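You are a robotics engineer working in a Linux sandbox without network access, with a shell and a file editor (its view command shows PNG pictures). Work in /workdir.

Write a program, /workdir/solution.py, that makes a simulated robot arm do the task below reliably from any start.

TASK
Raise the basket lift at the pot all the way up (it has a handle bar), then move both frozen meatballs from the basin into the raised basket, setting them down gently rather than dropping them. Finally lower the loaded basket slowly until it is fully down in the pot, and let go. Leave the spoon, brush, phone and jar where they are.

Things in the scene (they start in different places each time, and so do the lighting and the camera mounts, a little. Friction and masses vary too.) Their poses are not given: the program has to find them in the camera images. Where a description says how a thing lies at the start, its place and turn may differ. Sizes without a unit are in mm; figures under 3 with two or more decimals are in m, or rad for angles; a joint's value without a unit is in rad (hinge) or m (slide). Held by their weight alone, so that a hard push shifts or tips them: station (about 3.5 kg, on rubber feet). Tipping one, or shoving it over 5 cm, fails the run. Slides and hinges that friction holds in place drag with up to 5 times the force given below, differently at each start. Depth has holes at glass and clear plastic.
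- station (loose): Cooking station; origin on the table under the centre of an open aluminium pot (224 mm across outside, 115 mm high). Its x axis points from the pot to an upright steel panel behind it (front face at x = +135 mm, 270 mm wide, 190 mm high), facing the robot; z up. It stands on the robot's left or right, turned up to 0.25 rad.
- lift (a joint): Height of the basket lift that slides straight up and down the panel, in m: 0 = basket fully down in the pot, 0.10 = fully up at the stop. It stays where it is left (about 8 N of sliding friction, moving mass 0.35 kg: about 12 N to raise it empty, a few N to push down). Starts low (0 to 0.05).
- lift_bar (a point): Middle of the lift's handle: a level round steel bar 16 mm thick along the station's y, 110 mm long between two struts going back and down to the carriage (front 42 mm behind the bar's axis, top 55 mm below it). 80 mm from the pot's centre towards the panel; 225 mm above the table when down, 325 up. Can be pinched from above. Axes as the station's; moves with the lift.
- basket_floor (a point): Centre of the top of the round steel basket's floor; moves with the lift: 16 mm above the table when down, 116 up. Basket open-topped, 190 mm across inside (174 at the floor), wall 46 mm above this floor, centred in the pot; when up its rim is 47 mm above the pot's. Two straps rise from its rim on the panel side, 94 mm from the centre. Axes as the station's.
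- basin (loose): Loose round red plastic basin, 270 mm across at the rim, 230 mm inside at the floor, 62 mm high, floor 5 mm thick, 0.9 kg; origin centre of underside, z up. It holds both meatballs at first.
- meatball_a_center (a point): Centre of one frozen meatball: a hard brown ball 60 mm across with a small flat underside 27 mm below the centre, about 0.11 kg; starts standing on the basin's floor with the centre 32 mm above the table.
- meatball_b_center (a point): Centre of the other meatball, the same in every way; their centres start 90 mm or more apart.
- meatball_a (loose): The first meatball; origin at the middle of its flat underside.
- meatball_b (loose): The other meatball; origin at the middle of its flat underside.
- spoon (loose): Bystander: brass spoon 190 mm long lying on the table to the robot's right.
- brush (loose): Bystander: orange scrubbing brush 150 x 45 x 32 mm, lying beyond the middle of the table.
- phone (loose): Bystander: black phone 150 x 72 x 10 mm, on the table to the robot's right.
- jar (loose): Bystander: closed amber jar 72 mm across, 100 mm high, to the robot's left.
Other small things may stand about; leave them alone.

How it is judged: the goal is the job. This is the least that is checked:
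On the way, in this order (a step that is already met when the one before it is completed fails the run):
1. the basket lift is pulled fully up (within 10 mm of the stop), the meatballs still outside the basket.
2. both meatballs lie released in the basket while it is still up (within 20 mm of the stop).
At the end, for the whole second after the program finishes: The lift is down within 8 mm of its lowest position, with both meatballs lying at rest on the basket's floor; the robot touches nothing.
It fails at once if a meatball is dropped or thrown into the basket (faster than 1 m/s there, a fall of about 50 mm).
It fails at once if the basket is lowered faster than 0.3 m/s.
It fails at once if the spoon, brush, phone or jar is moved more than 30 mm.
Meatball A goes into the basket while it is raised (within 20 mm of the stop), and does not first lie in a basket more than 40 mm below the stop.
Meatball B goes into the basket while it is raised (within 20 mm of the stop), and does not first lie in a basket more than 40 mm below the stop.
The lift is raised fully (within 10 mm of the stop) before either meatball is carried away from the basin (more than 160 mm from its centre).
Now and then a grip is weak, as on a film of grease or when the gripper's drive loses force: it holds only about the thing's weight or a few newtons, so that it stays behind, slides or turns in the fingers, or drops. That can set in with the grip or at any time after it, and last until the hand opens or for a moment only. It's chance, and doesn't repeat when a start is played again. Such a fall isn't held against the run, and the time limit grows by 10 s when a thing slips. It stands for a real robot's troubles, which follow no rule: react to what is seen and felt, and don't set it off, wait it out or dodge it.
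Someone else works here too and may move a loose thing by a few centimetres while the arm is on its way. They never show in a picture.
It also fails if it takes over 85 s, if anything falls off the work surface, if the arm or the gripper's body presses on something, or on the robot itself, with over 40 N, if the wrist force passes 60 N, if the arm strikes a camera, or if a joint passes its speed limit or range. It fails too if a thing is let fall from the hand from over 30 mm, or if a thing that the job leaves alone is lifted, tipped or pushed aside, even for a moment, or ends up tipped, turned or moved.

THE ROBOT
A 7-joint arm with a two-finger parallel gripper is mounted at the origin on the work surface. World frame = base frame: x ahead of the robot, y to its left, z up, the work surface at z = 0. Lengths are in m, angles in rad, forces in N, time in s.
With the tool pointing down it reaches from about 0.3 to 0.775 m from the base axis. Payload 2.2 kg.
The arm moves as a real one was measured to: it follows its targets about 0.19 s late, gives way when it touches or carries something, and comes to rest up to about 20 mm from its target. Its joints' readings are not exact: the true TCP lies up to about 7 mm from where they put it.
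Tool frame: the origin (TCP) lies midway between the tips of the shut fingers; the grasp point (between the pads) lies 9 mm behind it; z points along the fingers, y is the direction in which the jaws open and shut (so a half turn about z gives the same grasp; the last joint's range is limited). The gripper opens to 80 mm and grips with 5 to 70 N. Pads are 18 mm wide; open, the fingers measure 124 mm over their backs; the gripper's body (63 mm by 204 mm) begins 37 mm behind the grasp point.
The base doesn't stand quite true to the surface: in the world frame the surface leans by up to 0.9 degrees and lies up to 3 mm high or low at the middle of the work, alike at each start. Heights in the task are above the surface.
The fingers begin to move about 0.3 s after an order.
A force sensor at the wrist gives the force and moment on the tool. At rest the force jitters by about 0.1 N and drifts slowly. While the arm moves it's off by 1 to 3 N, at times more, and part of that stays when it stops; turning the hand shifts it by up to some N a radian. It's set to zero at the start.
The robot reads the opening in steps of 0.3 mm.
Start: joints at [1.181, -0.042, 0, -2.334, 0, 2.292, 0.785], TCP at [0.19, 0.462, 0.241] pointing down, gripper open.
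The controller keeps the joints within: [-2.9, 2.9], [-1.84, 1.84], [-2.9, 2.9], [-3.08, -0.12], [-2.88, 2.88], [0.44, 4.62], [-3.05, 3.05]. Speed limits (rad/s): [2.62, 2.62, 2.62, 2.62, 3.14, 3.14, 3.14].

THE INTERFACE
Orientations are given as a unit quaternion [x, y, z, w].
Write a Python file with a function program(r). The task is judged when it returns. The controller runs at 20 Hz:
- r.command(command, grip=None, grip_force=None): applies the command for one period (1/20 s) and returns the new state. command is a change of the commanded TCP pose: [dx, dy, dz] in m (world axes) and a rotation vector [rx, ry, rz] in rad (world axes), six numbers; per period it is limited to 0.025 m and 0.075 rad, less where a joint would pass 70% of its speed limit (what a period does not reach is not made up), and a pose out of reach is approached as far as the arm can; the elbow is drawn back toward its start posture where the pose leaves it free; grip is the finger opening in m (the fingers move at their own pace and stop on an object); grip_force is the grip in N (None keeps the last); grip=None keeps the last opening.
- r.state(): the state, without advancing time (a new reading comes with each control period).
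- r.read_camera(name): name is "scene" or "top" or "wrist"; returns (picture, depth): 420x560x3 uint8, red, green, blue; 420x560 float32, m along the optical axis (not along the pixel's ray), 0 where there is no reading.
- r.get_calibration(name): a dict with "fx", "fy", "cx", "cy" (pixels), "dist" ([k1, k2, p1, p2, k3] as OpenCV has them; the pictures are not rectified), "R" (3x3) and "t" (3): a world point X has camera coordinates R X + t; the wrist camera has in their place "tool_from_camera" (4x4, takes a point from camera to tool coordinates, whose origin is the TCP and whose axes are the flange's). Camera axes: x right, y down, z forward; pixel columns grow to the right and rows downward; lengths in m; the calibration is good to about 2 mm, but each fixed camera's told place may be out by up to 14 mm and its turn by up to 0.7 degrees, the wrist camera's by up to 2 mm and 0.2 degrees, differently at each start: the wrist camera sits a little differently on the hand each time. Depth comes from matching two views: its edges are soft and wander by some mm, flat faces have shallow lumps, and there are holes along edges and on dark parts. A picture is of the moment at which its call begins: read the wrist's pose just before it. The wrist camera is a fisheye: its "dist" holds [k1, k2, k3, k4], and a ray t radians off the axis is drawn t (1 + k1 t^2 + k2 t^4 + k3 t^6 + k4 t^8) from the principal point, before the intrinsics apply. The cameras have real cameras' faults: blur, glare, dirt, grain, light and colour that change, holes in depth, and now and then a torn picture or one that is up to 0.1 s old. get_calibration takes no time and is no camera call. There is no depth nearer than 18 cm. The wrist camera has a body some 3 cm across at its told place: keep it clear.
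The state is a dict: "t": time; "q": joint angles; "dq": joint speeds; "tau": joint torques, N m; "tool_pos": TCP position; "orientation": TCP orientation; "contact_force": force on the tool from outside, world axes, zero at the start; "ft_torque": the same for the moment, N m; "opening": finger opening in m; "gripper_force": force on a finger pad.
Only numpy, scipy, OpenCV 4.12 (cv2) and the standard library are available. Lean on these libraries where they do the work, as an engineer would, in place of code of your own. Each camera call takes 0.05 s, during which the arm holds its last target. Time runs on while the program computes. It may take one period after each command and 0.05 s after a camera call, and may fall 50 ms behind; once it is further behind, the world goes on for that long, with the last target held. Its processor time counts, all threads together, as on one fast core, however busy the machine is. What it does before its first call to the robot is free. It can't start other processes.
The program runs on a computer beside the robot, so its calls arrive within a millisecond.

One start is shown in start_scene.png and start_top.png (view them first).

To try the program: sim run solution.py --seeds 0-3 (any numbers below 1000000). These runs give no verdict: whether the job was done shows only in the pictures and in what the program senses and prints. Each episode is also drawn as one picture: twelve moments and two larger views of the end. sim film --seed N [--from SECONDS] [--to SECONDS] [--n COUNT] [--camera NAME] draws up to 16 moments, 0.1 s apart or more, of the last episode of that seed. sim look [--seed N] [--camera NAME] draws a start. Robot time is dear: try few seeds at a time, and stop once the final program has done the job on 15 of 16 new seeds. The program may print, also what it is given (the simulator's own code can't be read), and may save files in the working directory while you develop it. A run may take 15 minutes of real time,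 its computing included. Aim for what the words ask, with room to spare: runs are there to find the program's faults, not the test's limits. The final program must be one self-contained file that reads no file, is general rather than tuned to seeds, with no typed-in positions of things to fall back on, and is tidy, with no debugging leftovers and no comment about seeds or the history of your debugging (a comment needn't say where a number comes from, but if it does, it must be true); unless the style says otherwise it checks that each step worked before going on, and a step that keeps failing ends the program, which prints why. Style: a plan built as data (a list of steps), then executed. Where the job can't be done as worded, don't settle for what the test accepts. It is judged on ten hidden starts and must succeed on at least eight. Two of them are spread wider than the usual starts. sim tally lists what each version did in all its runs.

View /workdir/start_scene.png

View /workdir/start_top.png

```bash
cd /workdir; ls -la; sim --help; sim run --help; sim film --help; sim look --help; nproc; python3 -c "import numpy,scipy,cv2;print(numpy.__version__,scipy.__version__,cv2.__version__)"; python3 -c "import matplotlib"
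```

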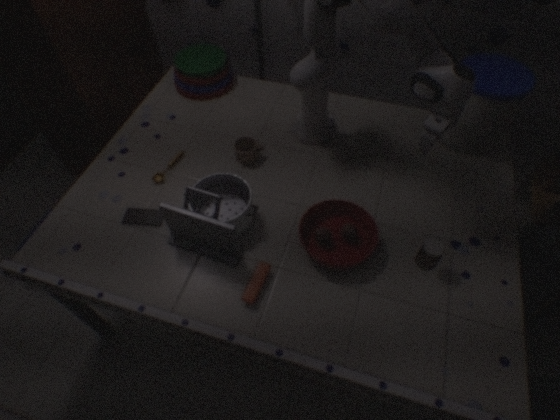

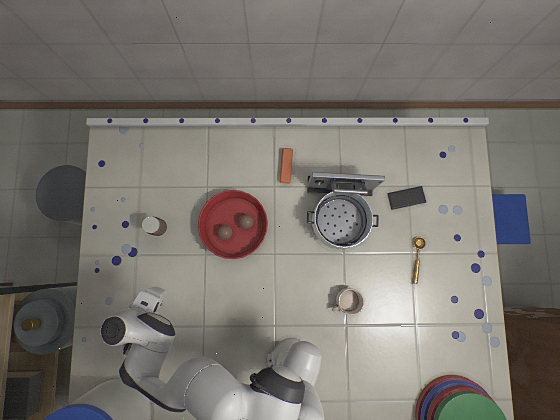

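```text
total 676
drwxr-xr-x  3 agent agent   4096 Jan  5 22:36 .
drwxr-xr-x 23 root  root    4096 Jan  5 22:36 ..
drwxr-xr-x  2 agent agent   4096 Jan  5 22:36 pics
-rw-r--r--  1 agent agent 342113 Jan  1  1970 start_scene.png
-rw-r--r--  1 agent agent 333223 Jan  1  1970 start_top.png
usage: sim [-h] {run,look,film,tally} ...

positional arguments:
  {run,look,film,tally}

options:
  -h, --help            show this help message and exit
usage: sim run [-h] [--seeds SEEDS] [--film] program

positional arguments:
  program

options:
  -h, --help     show this help message and exit
  --seeds SEEDS
  --film
usage: sim film [-h] [--seed SEED] [--from START] [--to STOP] [--n N]
                [--camera CAMERA]

options:
  -h, --help       show this help message and exit
  --seed SEED
  --from START
  --to STOP
  --n N
  --camera CAMERA
usage: sim look [-h] [--seed SEED] [--camera CAMERA]

options:
  -h, --help       show this help message and exit
  --seed SEED
  --camera CAMERA
4
2.3.5 1.16.1 4.12.0
Traceback (most recent call last):
  File "<string>", line 1, in <module>
    import matplotlib
ModuleNotFoundError: No module named 'matplotlib'
```

```bash
cd /workdir; mkdir -p data; cat > grab.py <<'E'
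import numpy as np, pickle, time, os
def program(r):
    d={'state':r.state()}
    for n in ('top','scene','wrist'):
        d[n]=[r.read_camera(n) for _ in range(3)]; d[n+'_cal']=r.get_calibration(n)
    tag='%d'%int(abs(d['top_cal']['t'][0])*1e7%1e6)
    print(tag,d['state']); 
    for n in ('top','scene','wrist'): print(d[n+'_cal'])
    pickle.dump(d,open('data/g_%s.pkl'%tag,'wb'))
E
sim run grab.py --seeds 0-3; ls data pics
```

```text
seed 0: ran (1.75 s)
  peaks (forces smoothed over 0.04 s; joint_speed as a share of its limit): {'wrist_N': 0.03, 'joint_speed': 0.0}
  printed:
    432951 {'t': 0.0, 'q': array([ 1.18088880e+00, -3.87707419e-02,  1.37051986e-04, -2.33361059e+00,
           -9.73572591e-07,  2.29243410e+00,  7.85436306e-01]), 'dq': array([-7.24414327e-04, -3.97090364e-05, -8.28211041e-04,  4.16756321e-04,
            2.12301420e-04,  7.62957707e-04,  5.12719478e-05]), 'tau': array([-1.05401962e-01, -2.70334618e+01, -9.11846418e-02,  2.09586470e+01,
            4.69478188e-01,  2.35483233e+00, -1.15080517e-02]), 'tool_pos': array([0.18998057, 0.46247821, 0.23998377]), 'orientation': array([ 8.30665389e-01,  5.56770656e-01, -9.97477339e-04,  6.72273334e-04]), 'contact_force': array([0., 0., 0.]), 'ft_torque': array([-0.00179746, -0.00116266, -0.00270366]), 'gripper_force': 0.0, 'opening': 0.080592}
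    {'fx': 360.955, 'fy': 360.955, 'cx': 279.5, 'cy': 209.5, 'dist': array([-0.,  0.,  0.,  0.,  0.]), 'R': array([[-0.0129709 , -0.99989059,  0.00711043],
           [-0.98605756,  0.011611  , -0.16599901],
           [ 0.16589829, -0.00916445, -0.98610028]]), 't': array([0.04329519, 0.59831591, 1.38522102])}
    {'fx': 376.075, 'fy': 375.90000000000003, 'cx': 280.375, 'cy': 209.85, 'dist': array([-0.028 ,  0.0185,  0.    ,  0.    ,  0.    ]), 'R': array([[-0.28719047,  0.95784224,  0.00773826],
           [ 0.78420039,  0.239751  , -0.57231916],
           [-0.55004671, -0.15829627, -0.81999445]]), 't': array([ 0.10411952, -0.35211718,  1.69745378])}
    {'fx': 262.6785, 'fy': 262.8605, 'cx': 271.7545, 'cy': 220.6615, 'dist': array([-0.02291,  0.00038, -0.00085, -0.00023]), 'tool_from_camera': array([[ 4.77416669e-04, -9.44704544e-01, -3.27922393e-01,
             7.03375765e-02],
           [ 9.99999827e-01,  5.63599491e-04, -1.67778765e-04,
             1.60671321e-02],
           [ 3.43318255e-04, -3.27922256e-01,  9.44704650e-01,
            -9.17274059e-02],
           [ 0.00000000e+00,  0.00000000e+00,  0.00000000e+00,
             1.00000000e+00]])}
seed 1: ran (1.75 s)
  peaks (forces smoothed over 0.04 s; joint_speed as a share of its limit): {'wrist_N': 0.03, 'joint_speed': 0.0}
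  printed:
    747144 {'t': 0.0, 'q': array([ 1.18091211e+00, -3.87493792e-02,  1.04543803e-04, -2.33363379e+00,
            5.61128008e-06,  2.29249576e+00,  7.85390232e-01]), 'dq': array([-0.00062271,  0.00021857,  0.00049866,  0.00101841,  0.0002996 ,
            0.00023506,  0.00025052]), 'tau': array([-1.00795258e-01, -2.69991835e+01, -7.47058355e-02,  2.09994514e+01,
            5.00012821e-01,  2.36799758e+00, -1.20447570e-02]), 'tool_pos': array([0.18998481, 0.46247862, 0.23996851]), 'orientation': array([ 8.30656337e-01,  5.56784180e-01, -9.92123398e-04,  6.64912524e-04]), 'contact_force': array([0., 0., 0.]), 'ft_torque': array([ 0.002668  , -0.00610427,  0.00180601]), 'gripper_force': 0.0, 'opening': 0.080592}
    {'fx': 360.955, 'fy': 360.955, 'cx': 279.5, 'cy': 209.5, 'dist': array([-0.,  0.,  0.,  0.,  0.]), 'R': array([[-1.96304854e-02, -9.99800503e-01, -3.68770470e-03],
           [-9.84587974e-01,  1.99726477e-02, -1.73745832e-01],
           [ 1.73784824e-01,  2.20154673e-04, -9.84783624e-01]]), 't': array([0.07471443, 0.58411466, 1.39927127])}
    {'fx': 376.075, 'fy': 375.90000000000003, 'cx': 280.375, 'cy': 209.85, 'dist': array([-0.028 ,  0.0185,  0.    ,  0.    ,  0.    ]), 'R': array([[-0.25052776,  0.96809998,  0.00427384],
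           [ 0.79056929,  0.20712992, -0.57627892],
           [-0.55878086, -0.1409951 , -0.81724191]]), 't': array([ 0.0806471 , -0.37425474,  1.66370352])}
    {'fx': 262.6785, 'fy': 262.8605, 'cx': 271.7545, 'cy': 220.6615, 'dist': array([-0.02291,  0.00038, -0.00085, -0.00023]), 'tool_from_camera': array([[ 4.77416669e-04, -9.44704544e-01, -3.27922393e-01,
             7.03376034e-02],
           [ 9.99999827e-01,  5.63599491e-04, -1.67778765e-04,
             1.60661452e-02],
           [ 3.43318255e-04, -3.27922256e-01,  9.44704650e-01,
            -9.17265246e-02],
           [ 0.00000000e+00,  0.00000000e+00,  0.00000000e+00,
             1.00000000e+00]])}
seed 2: ran (1.75 s)
  peaks (forces smoothed over 0.04 s; joint_speed as a share of its limit): {'wrist_N': 0.03, 'joint_speed': 0.0}
  printed:
    284902 {'t': 0.0, 'q': array([ 1.18094348e+00, -3.87485814e-02,  1.19535998e-04, -2.33361276e+00,
           -1.97496876e-05,  2.29251446e+00,  7.85405767e-01]), 'dq': array([ 4.04594488e-04,  4.96057235e-04,  1.64549875e-04, -9.02643302e-05,
            2.13747635e-04, -1.19806274e-04,  3.55394805e-05]), 'tau': array([ -0.10602036, -27.03064708,  -0.1259374 ,  20.95827311,
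             0.47886908,   2.35715875,  -0.0485854 ]), 'tool_pos': array([0.18997074, 0.46249812, 0.23997878]), 'orientation': array([ 8.30643105e-01,  5.56803961e-01, -9.70477134e-04,  6.62244185e-04]), 'contact_force': array([0., 0., 0.]), 'ft_torque': array([ 0.00067193,  0.00350549, -0.00190922]), 'gripper_force': 0.0, 'opening': 0.080592}
    {'fx': 360.955, 'fy': 360.955, 'cx': 279.5, 'cy': 209.5, 'dist': array([-0.,  0.,  0.,  0.,  0.]), 'R': array([[ 0.01324284, -0.99950256,  0.02862276],
           [-0.9847209 , -0.0180071 , -0.17320652],
           [ 0.17363577, -0.02589168, -0.98446952]]), 't': array([0.02849027, 0.60665151, 1.41146855])}
    {'fx': 376.075, 'fy': 375.90000000000003, 'cx': 280.375, 'cy': 209.85, 'dist': array([-0.028 ,  0.0185,  0.    ,  0.    ,  0.    ]), 'R': array([[-0.28889837,  0.95729843, -0.01083716],
           [ 0.78402651,  0.23008107, -0.57651117],
           [-0.54939981, -0.17504976, -0.8170174 ]]), 't': array([ 0.12110525, -0.37324199,  1.69042769])}
    {'fx': 262.6785, 'fy': 262.8605, 'cx': 271.7545, 'cy': 220.6615, 'dist': array([-0.02291,  0.00038, -0.00085, -0.00023]), 'tool_from_camera': array([[ 4.77416669e-04, -9.44704544e-01, -3.27922393e-01,
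             7.03380908e-02],
           [ 9.99999827e-01,  5.63599491e-04, -1.67778765e-04,
             1.60655041e-02],
           [ 3.43318255e-04, -3.27922256e-01,  9.44704650e-01,
            -9.17257134e-02],
           [ 0.00000000e+00,  0.00000000e+00,  0.00000000e+00,
             1.00000000e+00]])}
seed 3: ran (1.75 s)
  peaks (forces smoothed over 0.04 s; joint_speed as a share of its limit): {'wrist_N': 0.03, 'joint_speed': 0.0}
  printed:
    425339 {'t': 0.0, 'q': array([ 1.18092087e+00, -3.87527756e-02,  9.62538816e-05, -2.33361541e+00,
            3.69843725e-05,  2.29248348e+00,  7.85413117e-01]), 'dq': array([ 4.15679101e-05,  6.33316831e-04, -3.89480426e-04,  7.16633523e-05,
           -1.23194612e-04, -7.16009282e-04, -5.51553647e-05]), 'tau': array([-7.12189927e-02, -2.70160091e+01, -1.08041098e-01,  2.09269684e+01,
            4.77977909e-01,  2.37705471e+00, -4.89073880e-03]), 'tool_pos': array([0.18998345, 0.46248479, 0.23997703]), 'orientation': array([ 8.30668356e-01,  5.56766259e-01, -9.94811600e-04,  6.52376421e-04]), 'contact_force': array([0., 0., 0.]), 'ft_torque': array([-0.00177567, -0.0024685 , -0.00377477]), 'gripper_force': 0.0, 'opening': 0.080592}
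    {'fx': 360.955, 'fy': 360.955, 'cx': 279.5, 'cy': 209.5, 'dist': array([-0.,  0.,  0.,  0.,  0.]), 'R': array([[ 0.02349324, -0.99970764,  0.00571772],
           [-0.98936553, -0.02407062, -0.14344493],
           [ 0.14354062, -0.00228693, -0.98964178]]), 't': array([0.04253397, 0.57575661, 1.42549142])}
    {'fx': 376.075, 'fy': 375.90000000000003, 'cx': 280.375, 'cy': 209.85, 'dist': array([-0.028 ,  0.0185,  0.    ,  0.    ,  0.    ]), 'R': array([[-0.28243498,  0.95920434, -0.01255072],
           [ 0.78741168,  0.22433857, -0.57415595],
           [-0.54791727, -0.17204431, -0.81864976]]), 't': array([ 0.12808766, -0.37599865,  1.68991583])}
    {'fx': 262.6785, 'fy': 262.8605, 'cx': 271.7545, 'cy': 220.6615, 'dist': array([-0.02291,  0.00038, -0.00085, -0.00023]), 'tool_from_camera': array([[ 4.77416669e-04, -9.44704544e-01, -3.27922393e-01,
             7.03380234e-02],
           [ 9.99999827e-01,  5.63599491e-04, -1.67778765e-04,
             1.60667014e-02],
           [ 3.43318255e-04, -3.27922256e-01,  9.44704650e-01,
            -9.17267973e-02],
           [ 0.00000000e+00,  0.00000000e+00,  0.00000000e+00,
             1.00000000e+00]])}
4 run
data:
g_284902.pkl
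g_425339.pkl
g_432951.pkl
g_747144.pkl

pics:
```

```bash
cd /workdir; mv data/g_432951.pkl data/g0.pkl; mv data/g_747144.pkl data/g1.pkl; mv data/g_284902.pkl data/g2.pkl; mv data/g_425339.pkl data/g3.pkl
cat > v.py <<'E'
import pickle,numpy as np,cv2
rows=[]
for i in range(4):
    d=pickle.load(open(f'data/g{i}.pkl','rb')); c=d['top_cal']; im,z=d['top'][0]
    v,u=np.mgrid[:420,:560]
    P=np.dstack([(u-c['cx'])/c['fx']*z,(v-c['cy'])/c['fy']*z,z]); W=(P-c['t'])@c['R']
    h=cv2.applyColorMap(np.clip((W[...,2]+.02)/.3*255,0,255).astype(np.uint8),cv2.COLORMAP_TURBO);h[z==0]=0
    f=lambda a:cv2.resize(a[130:320,130:450],None,fx=2.4,fy=2.4,interpolation=cv2.INTER_NEAREST)
    rows.append(np.hstack([f(im[...,::-1]),f(h)]))
cv2.imwrite('pics/a.png',np.vstack(rows))
d=pickle.load(open(f'data/g0.pkl','rb'));im,z=d['wrist'][0]
cv2.imwrite('pics/b.png',np.hstack([im[...,::-1],cv2.applyColorMap(np.clip(z*400,0,255).astype(np.uint8),cv2.COLORMAP_TURBO)]))
E
python3 v.py; sim look --seed 1
```

View /workdir/pics/a.png

View /workdir/pics/b.png

```text
picture: /workdir/pics/look_1.png
```

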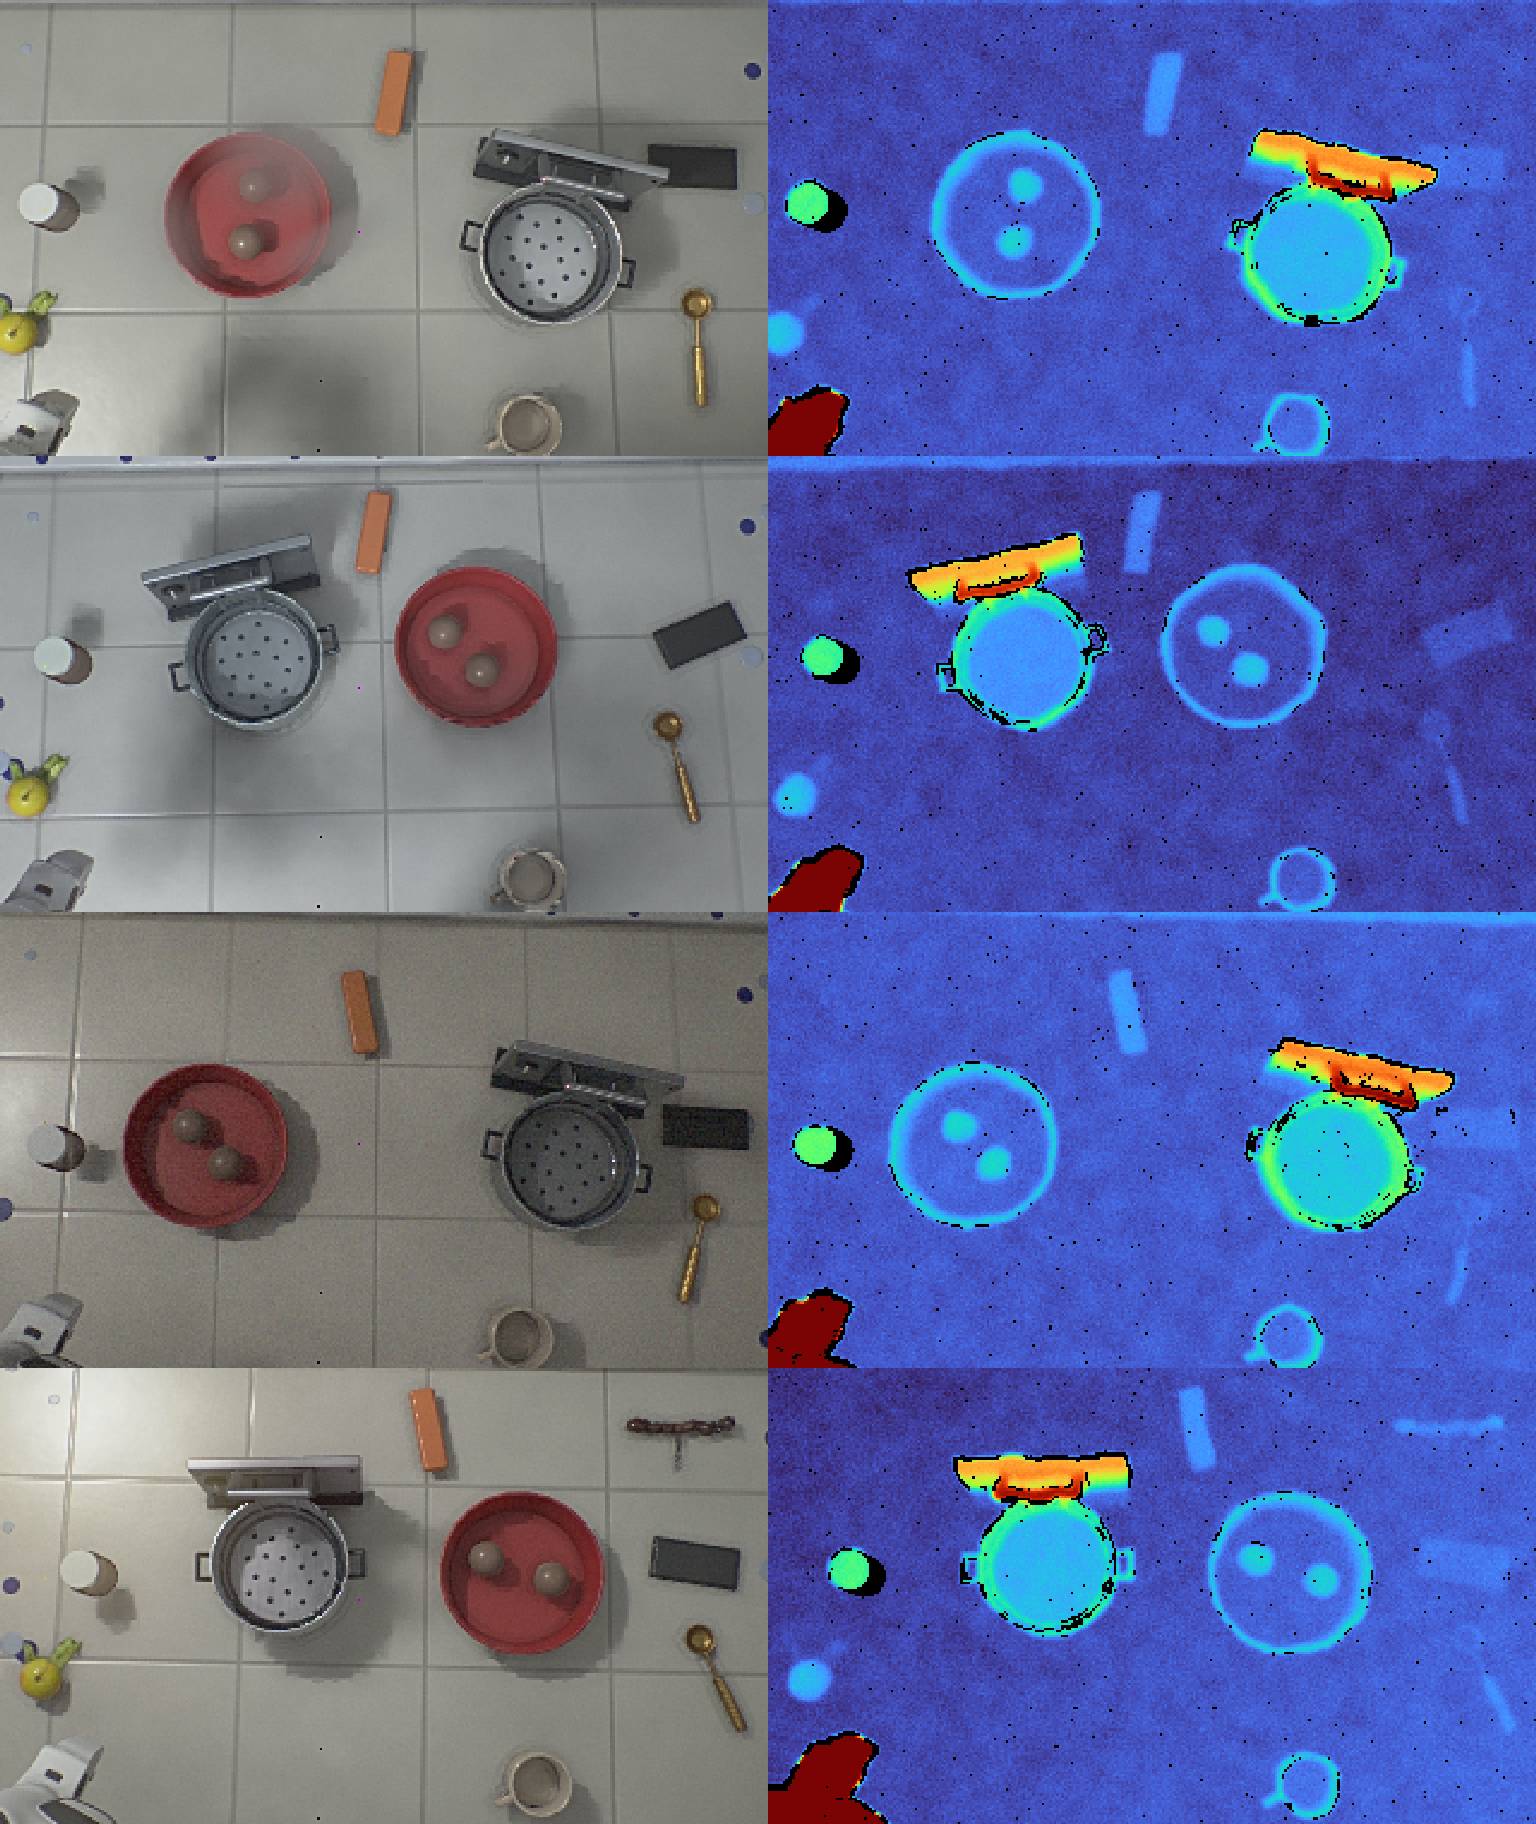

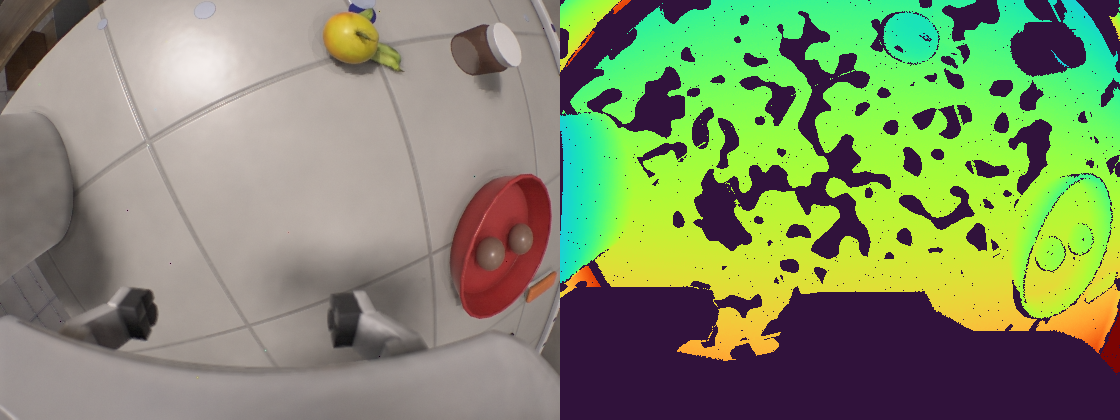

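```bash
cd /workdir; cat > v.py <<'E'
import pickle,numpy as np,cv2
def fk(q):
    a=[0,0,0,.0825,-.0825,0,.088];d=[.333,0,.316,0,.384,0,.107];al=[0,-1,1,1,-1,1,1];T=np.eye(4);o=[]
    for i in range(7):
        ca,sa=np.cos(al[i]*np.pi/2),np.sin(al[i]*np.pi/2);c,s=np.cos(q[i]),np.sin(q[i])
        T=T@np.array([[c,-s,0,a[i]],[s*ca,c*ca,-sa,-sa*d[i]],[s*sa,c*sa,ca,ca*d[i]],[0,0,0,1]]);o.append(T[:3,3])
    return np.array(o)
rows=[]
for i in range(4):
    d=pickle.load(open(f'data/g{i}.pkl','rb'))
    if i==0: print(fk(d['state']['q']),d['state']['tool_pos'])
    row=[]
    for n in ('top','scene'):
        c=d[n+'_cal']; im,z=d[n][0]
        v,u=np.mgrid[:420,:560]
        K=np.array([[c['fx'],0,c['cx']],[0,c['fy'],c['cy']],[0,0,1]])
        xy=cv2.undistortPoints(np.dstack([u,v]).reshape(-1,1,2).astype(float),K,c['dist']).reshape(420,560,2)
        P=np.dstack([xy*z[...,None],z]); W=(P-c['t'])@c['R']
        m=(z>0)&(W[...,0]>.2)&(W[...,0]<.8)&(abs(W[...,1])<.55); Q=W[m]; k=abs(Q[:,2])<.03
        for t in (.01,.005,.004):
            A=np.c_[Q[:,:2],np.ones(len(Q))];p=np.linalg.lstsq(A[k],Q[k,2],rcond=None)[0];h=Q[:,2]-A@p;k=abs(h)<t
        print(n,-c['R'].T@c['t'],p,h[k].std(),np.median(abs(z-d[n][2][1])[m]))
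        g=np.zeros((200,367));o=np.argsort(h);g[((.8-Q[o,0])/.003).astype(int),((.55-Q[o,1])/.003).astype(int)]=h[o]+.02
        row.append(cv2.resize(cv2.applyColorMap(np.clip(g/.32*255,0,255).astype(np.uint8),cv2.COLORMAP_TURBO),None,fx=2,fy=2,interpolation=0))
        b=Q[(h>.215)&(h<.3)&(Q[:,0]>.4)];print(' bar',b.mean(0),len(b))
    rows.append(np.hstack(row))
cv2.imwrite('pics/a.png',np.vstack(rows))
E
python3 v.py
```

View /workdir/pics/a.png

View /workdir/pics/look_1.png

```text
[[ 0.          0.          0.333     ]
 [ 0.          0.          0.333     ]
 [-0.00465568 -0.01132917  0.64876253]
 [ 0.02666878  0.06492568  0.65196031]
 [ 0.15674196  0.38156705  0.45939484]
 [ 0.15674196  0.38156705  0.45939484]
 [ 0.19008251  0.46272815  0.35218344]] [0.18998057 0.46247821 0.23998377]
top [0.36072971 0.0490382  1.46497885] [-0.00708141 -0.00510084  0.01064985] 0.0021509512348320547 0.0032613277
 bar [ 0.57268465 -0.277064    0.25146055] 151
scene [1.23971144 0.25339097 1.18957358] [-0.0142136   0.00147391  0.02494192] 0.002135352556960885 0.003849566
 bar [ 0.55854919 -0.27799956  0.25989461] 189
top [0.33340684 0.06272515 1.47974244] [-0.00615234  0.00436971  0.00329797] 0.0021565161430456524 0.003385961
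 bar [0.64885366 0.25123795 0.23805591] 126
scene [1.24572432 0.23401895 1.14362844] [-0.00153887 -0.0006692  -0.00392217] 0.0021339959462236074 0.0039021373
 bar [0.66818952 0.23735877 0.23329783] 237
top [0.3519237  0.07594542 1.4938083 ] [ 8.32216273e-05 -3.49396666e-03  1.09665962e-02] 0.0021553274996471456 0.0033263564
 bar [ 0.59555333 -0.31189571  0.26034059] 169
scene [1.25633939 0.26585101 1.16724309] [-0.00647411  0.00485465 -0.00798984] 0.002146395377983041 0.0038804412
 bar [ 0.57878245 -0.30696885  0.23260983] 195
top [0.36401857 0.05964035 1.49307204] [-0.00647327 -0.01477712  0.01015979] 0.002152719825323497 0.0034117699
 bar [0.64414006 0.19034931 0.24946149] 168
scene [1.25817623 0.25222916 1.16917492] [-0.00155314 -0.01094674 -0.00465224] 0.002156976776149834 0.0038540363
 bar [0.64633116 0.19934998 0.24003508] 265
```

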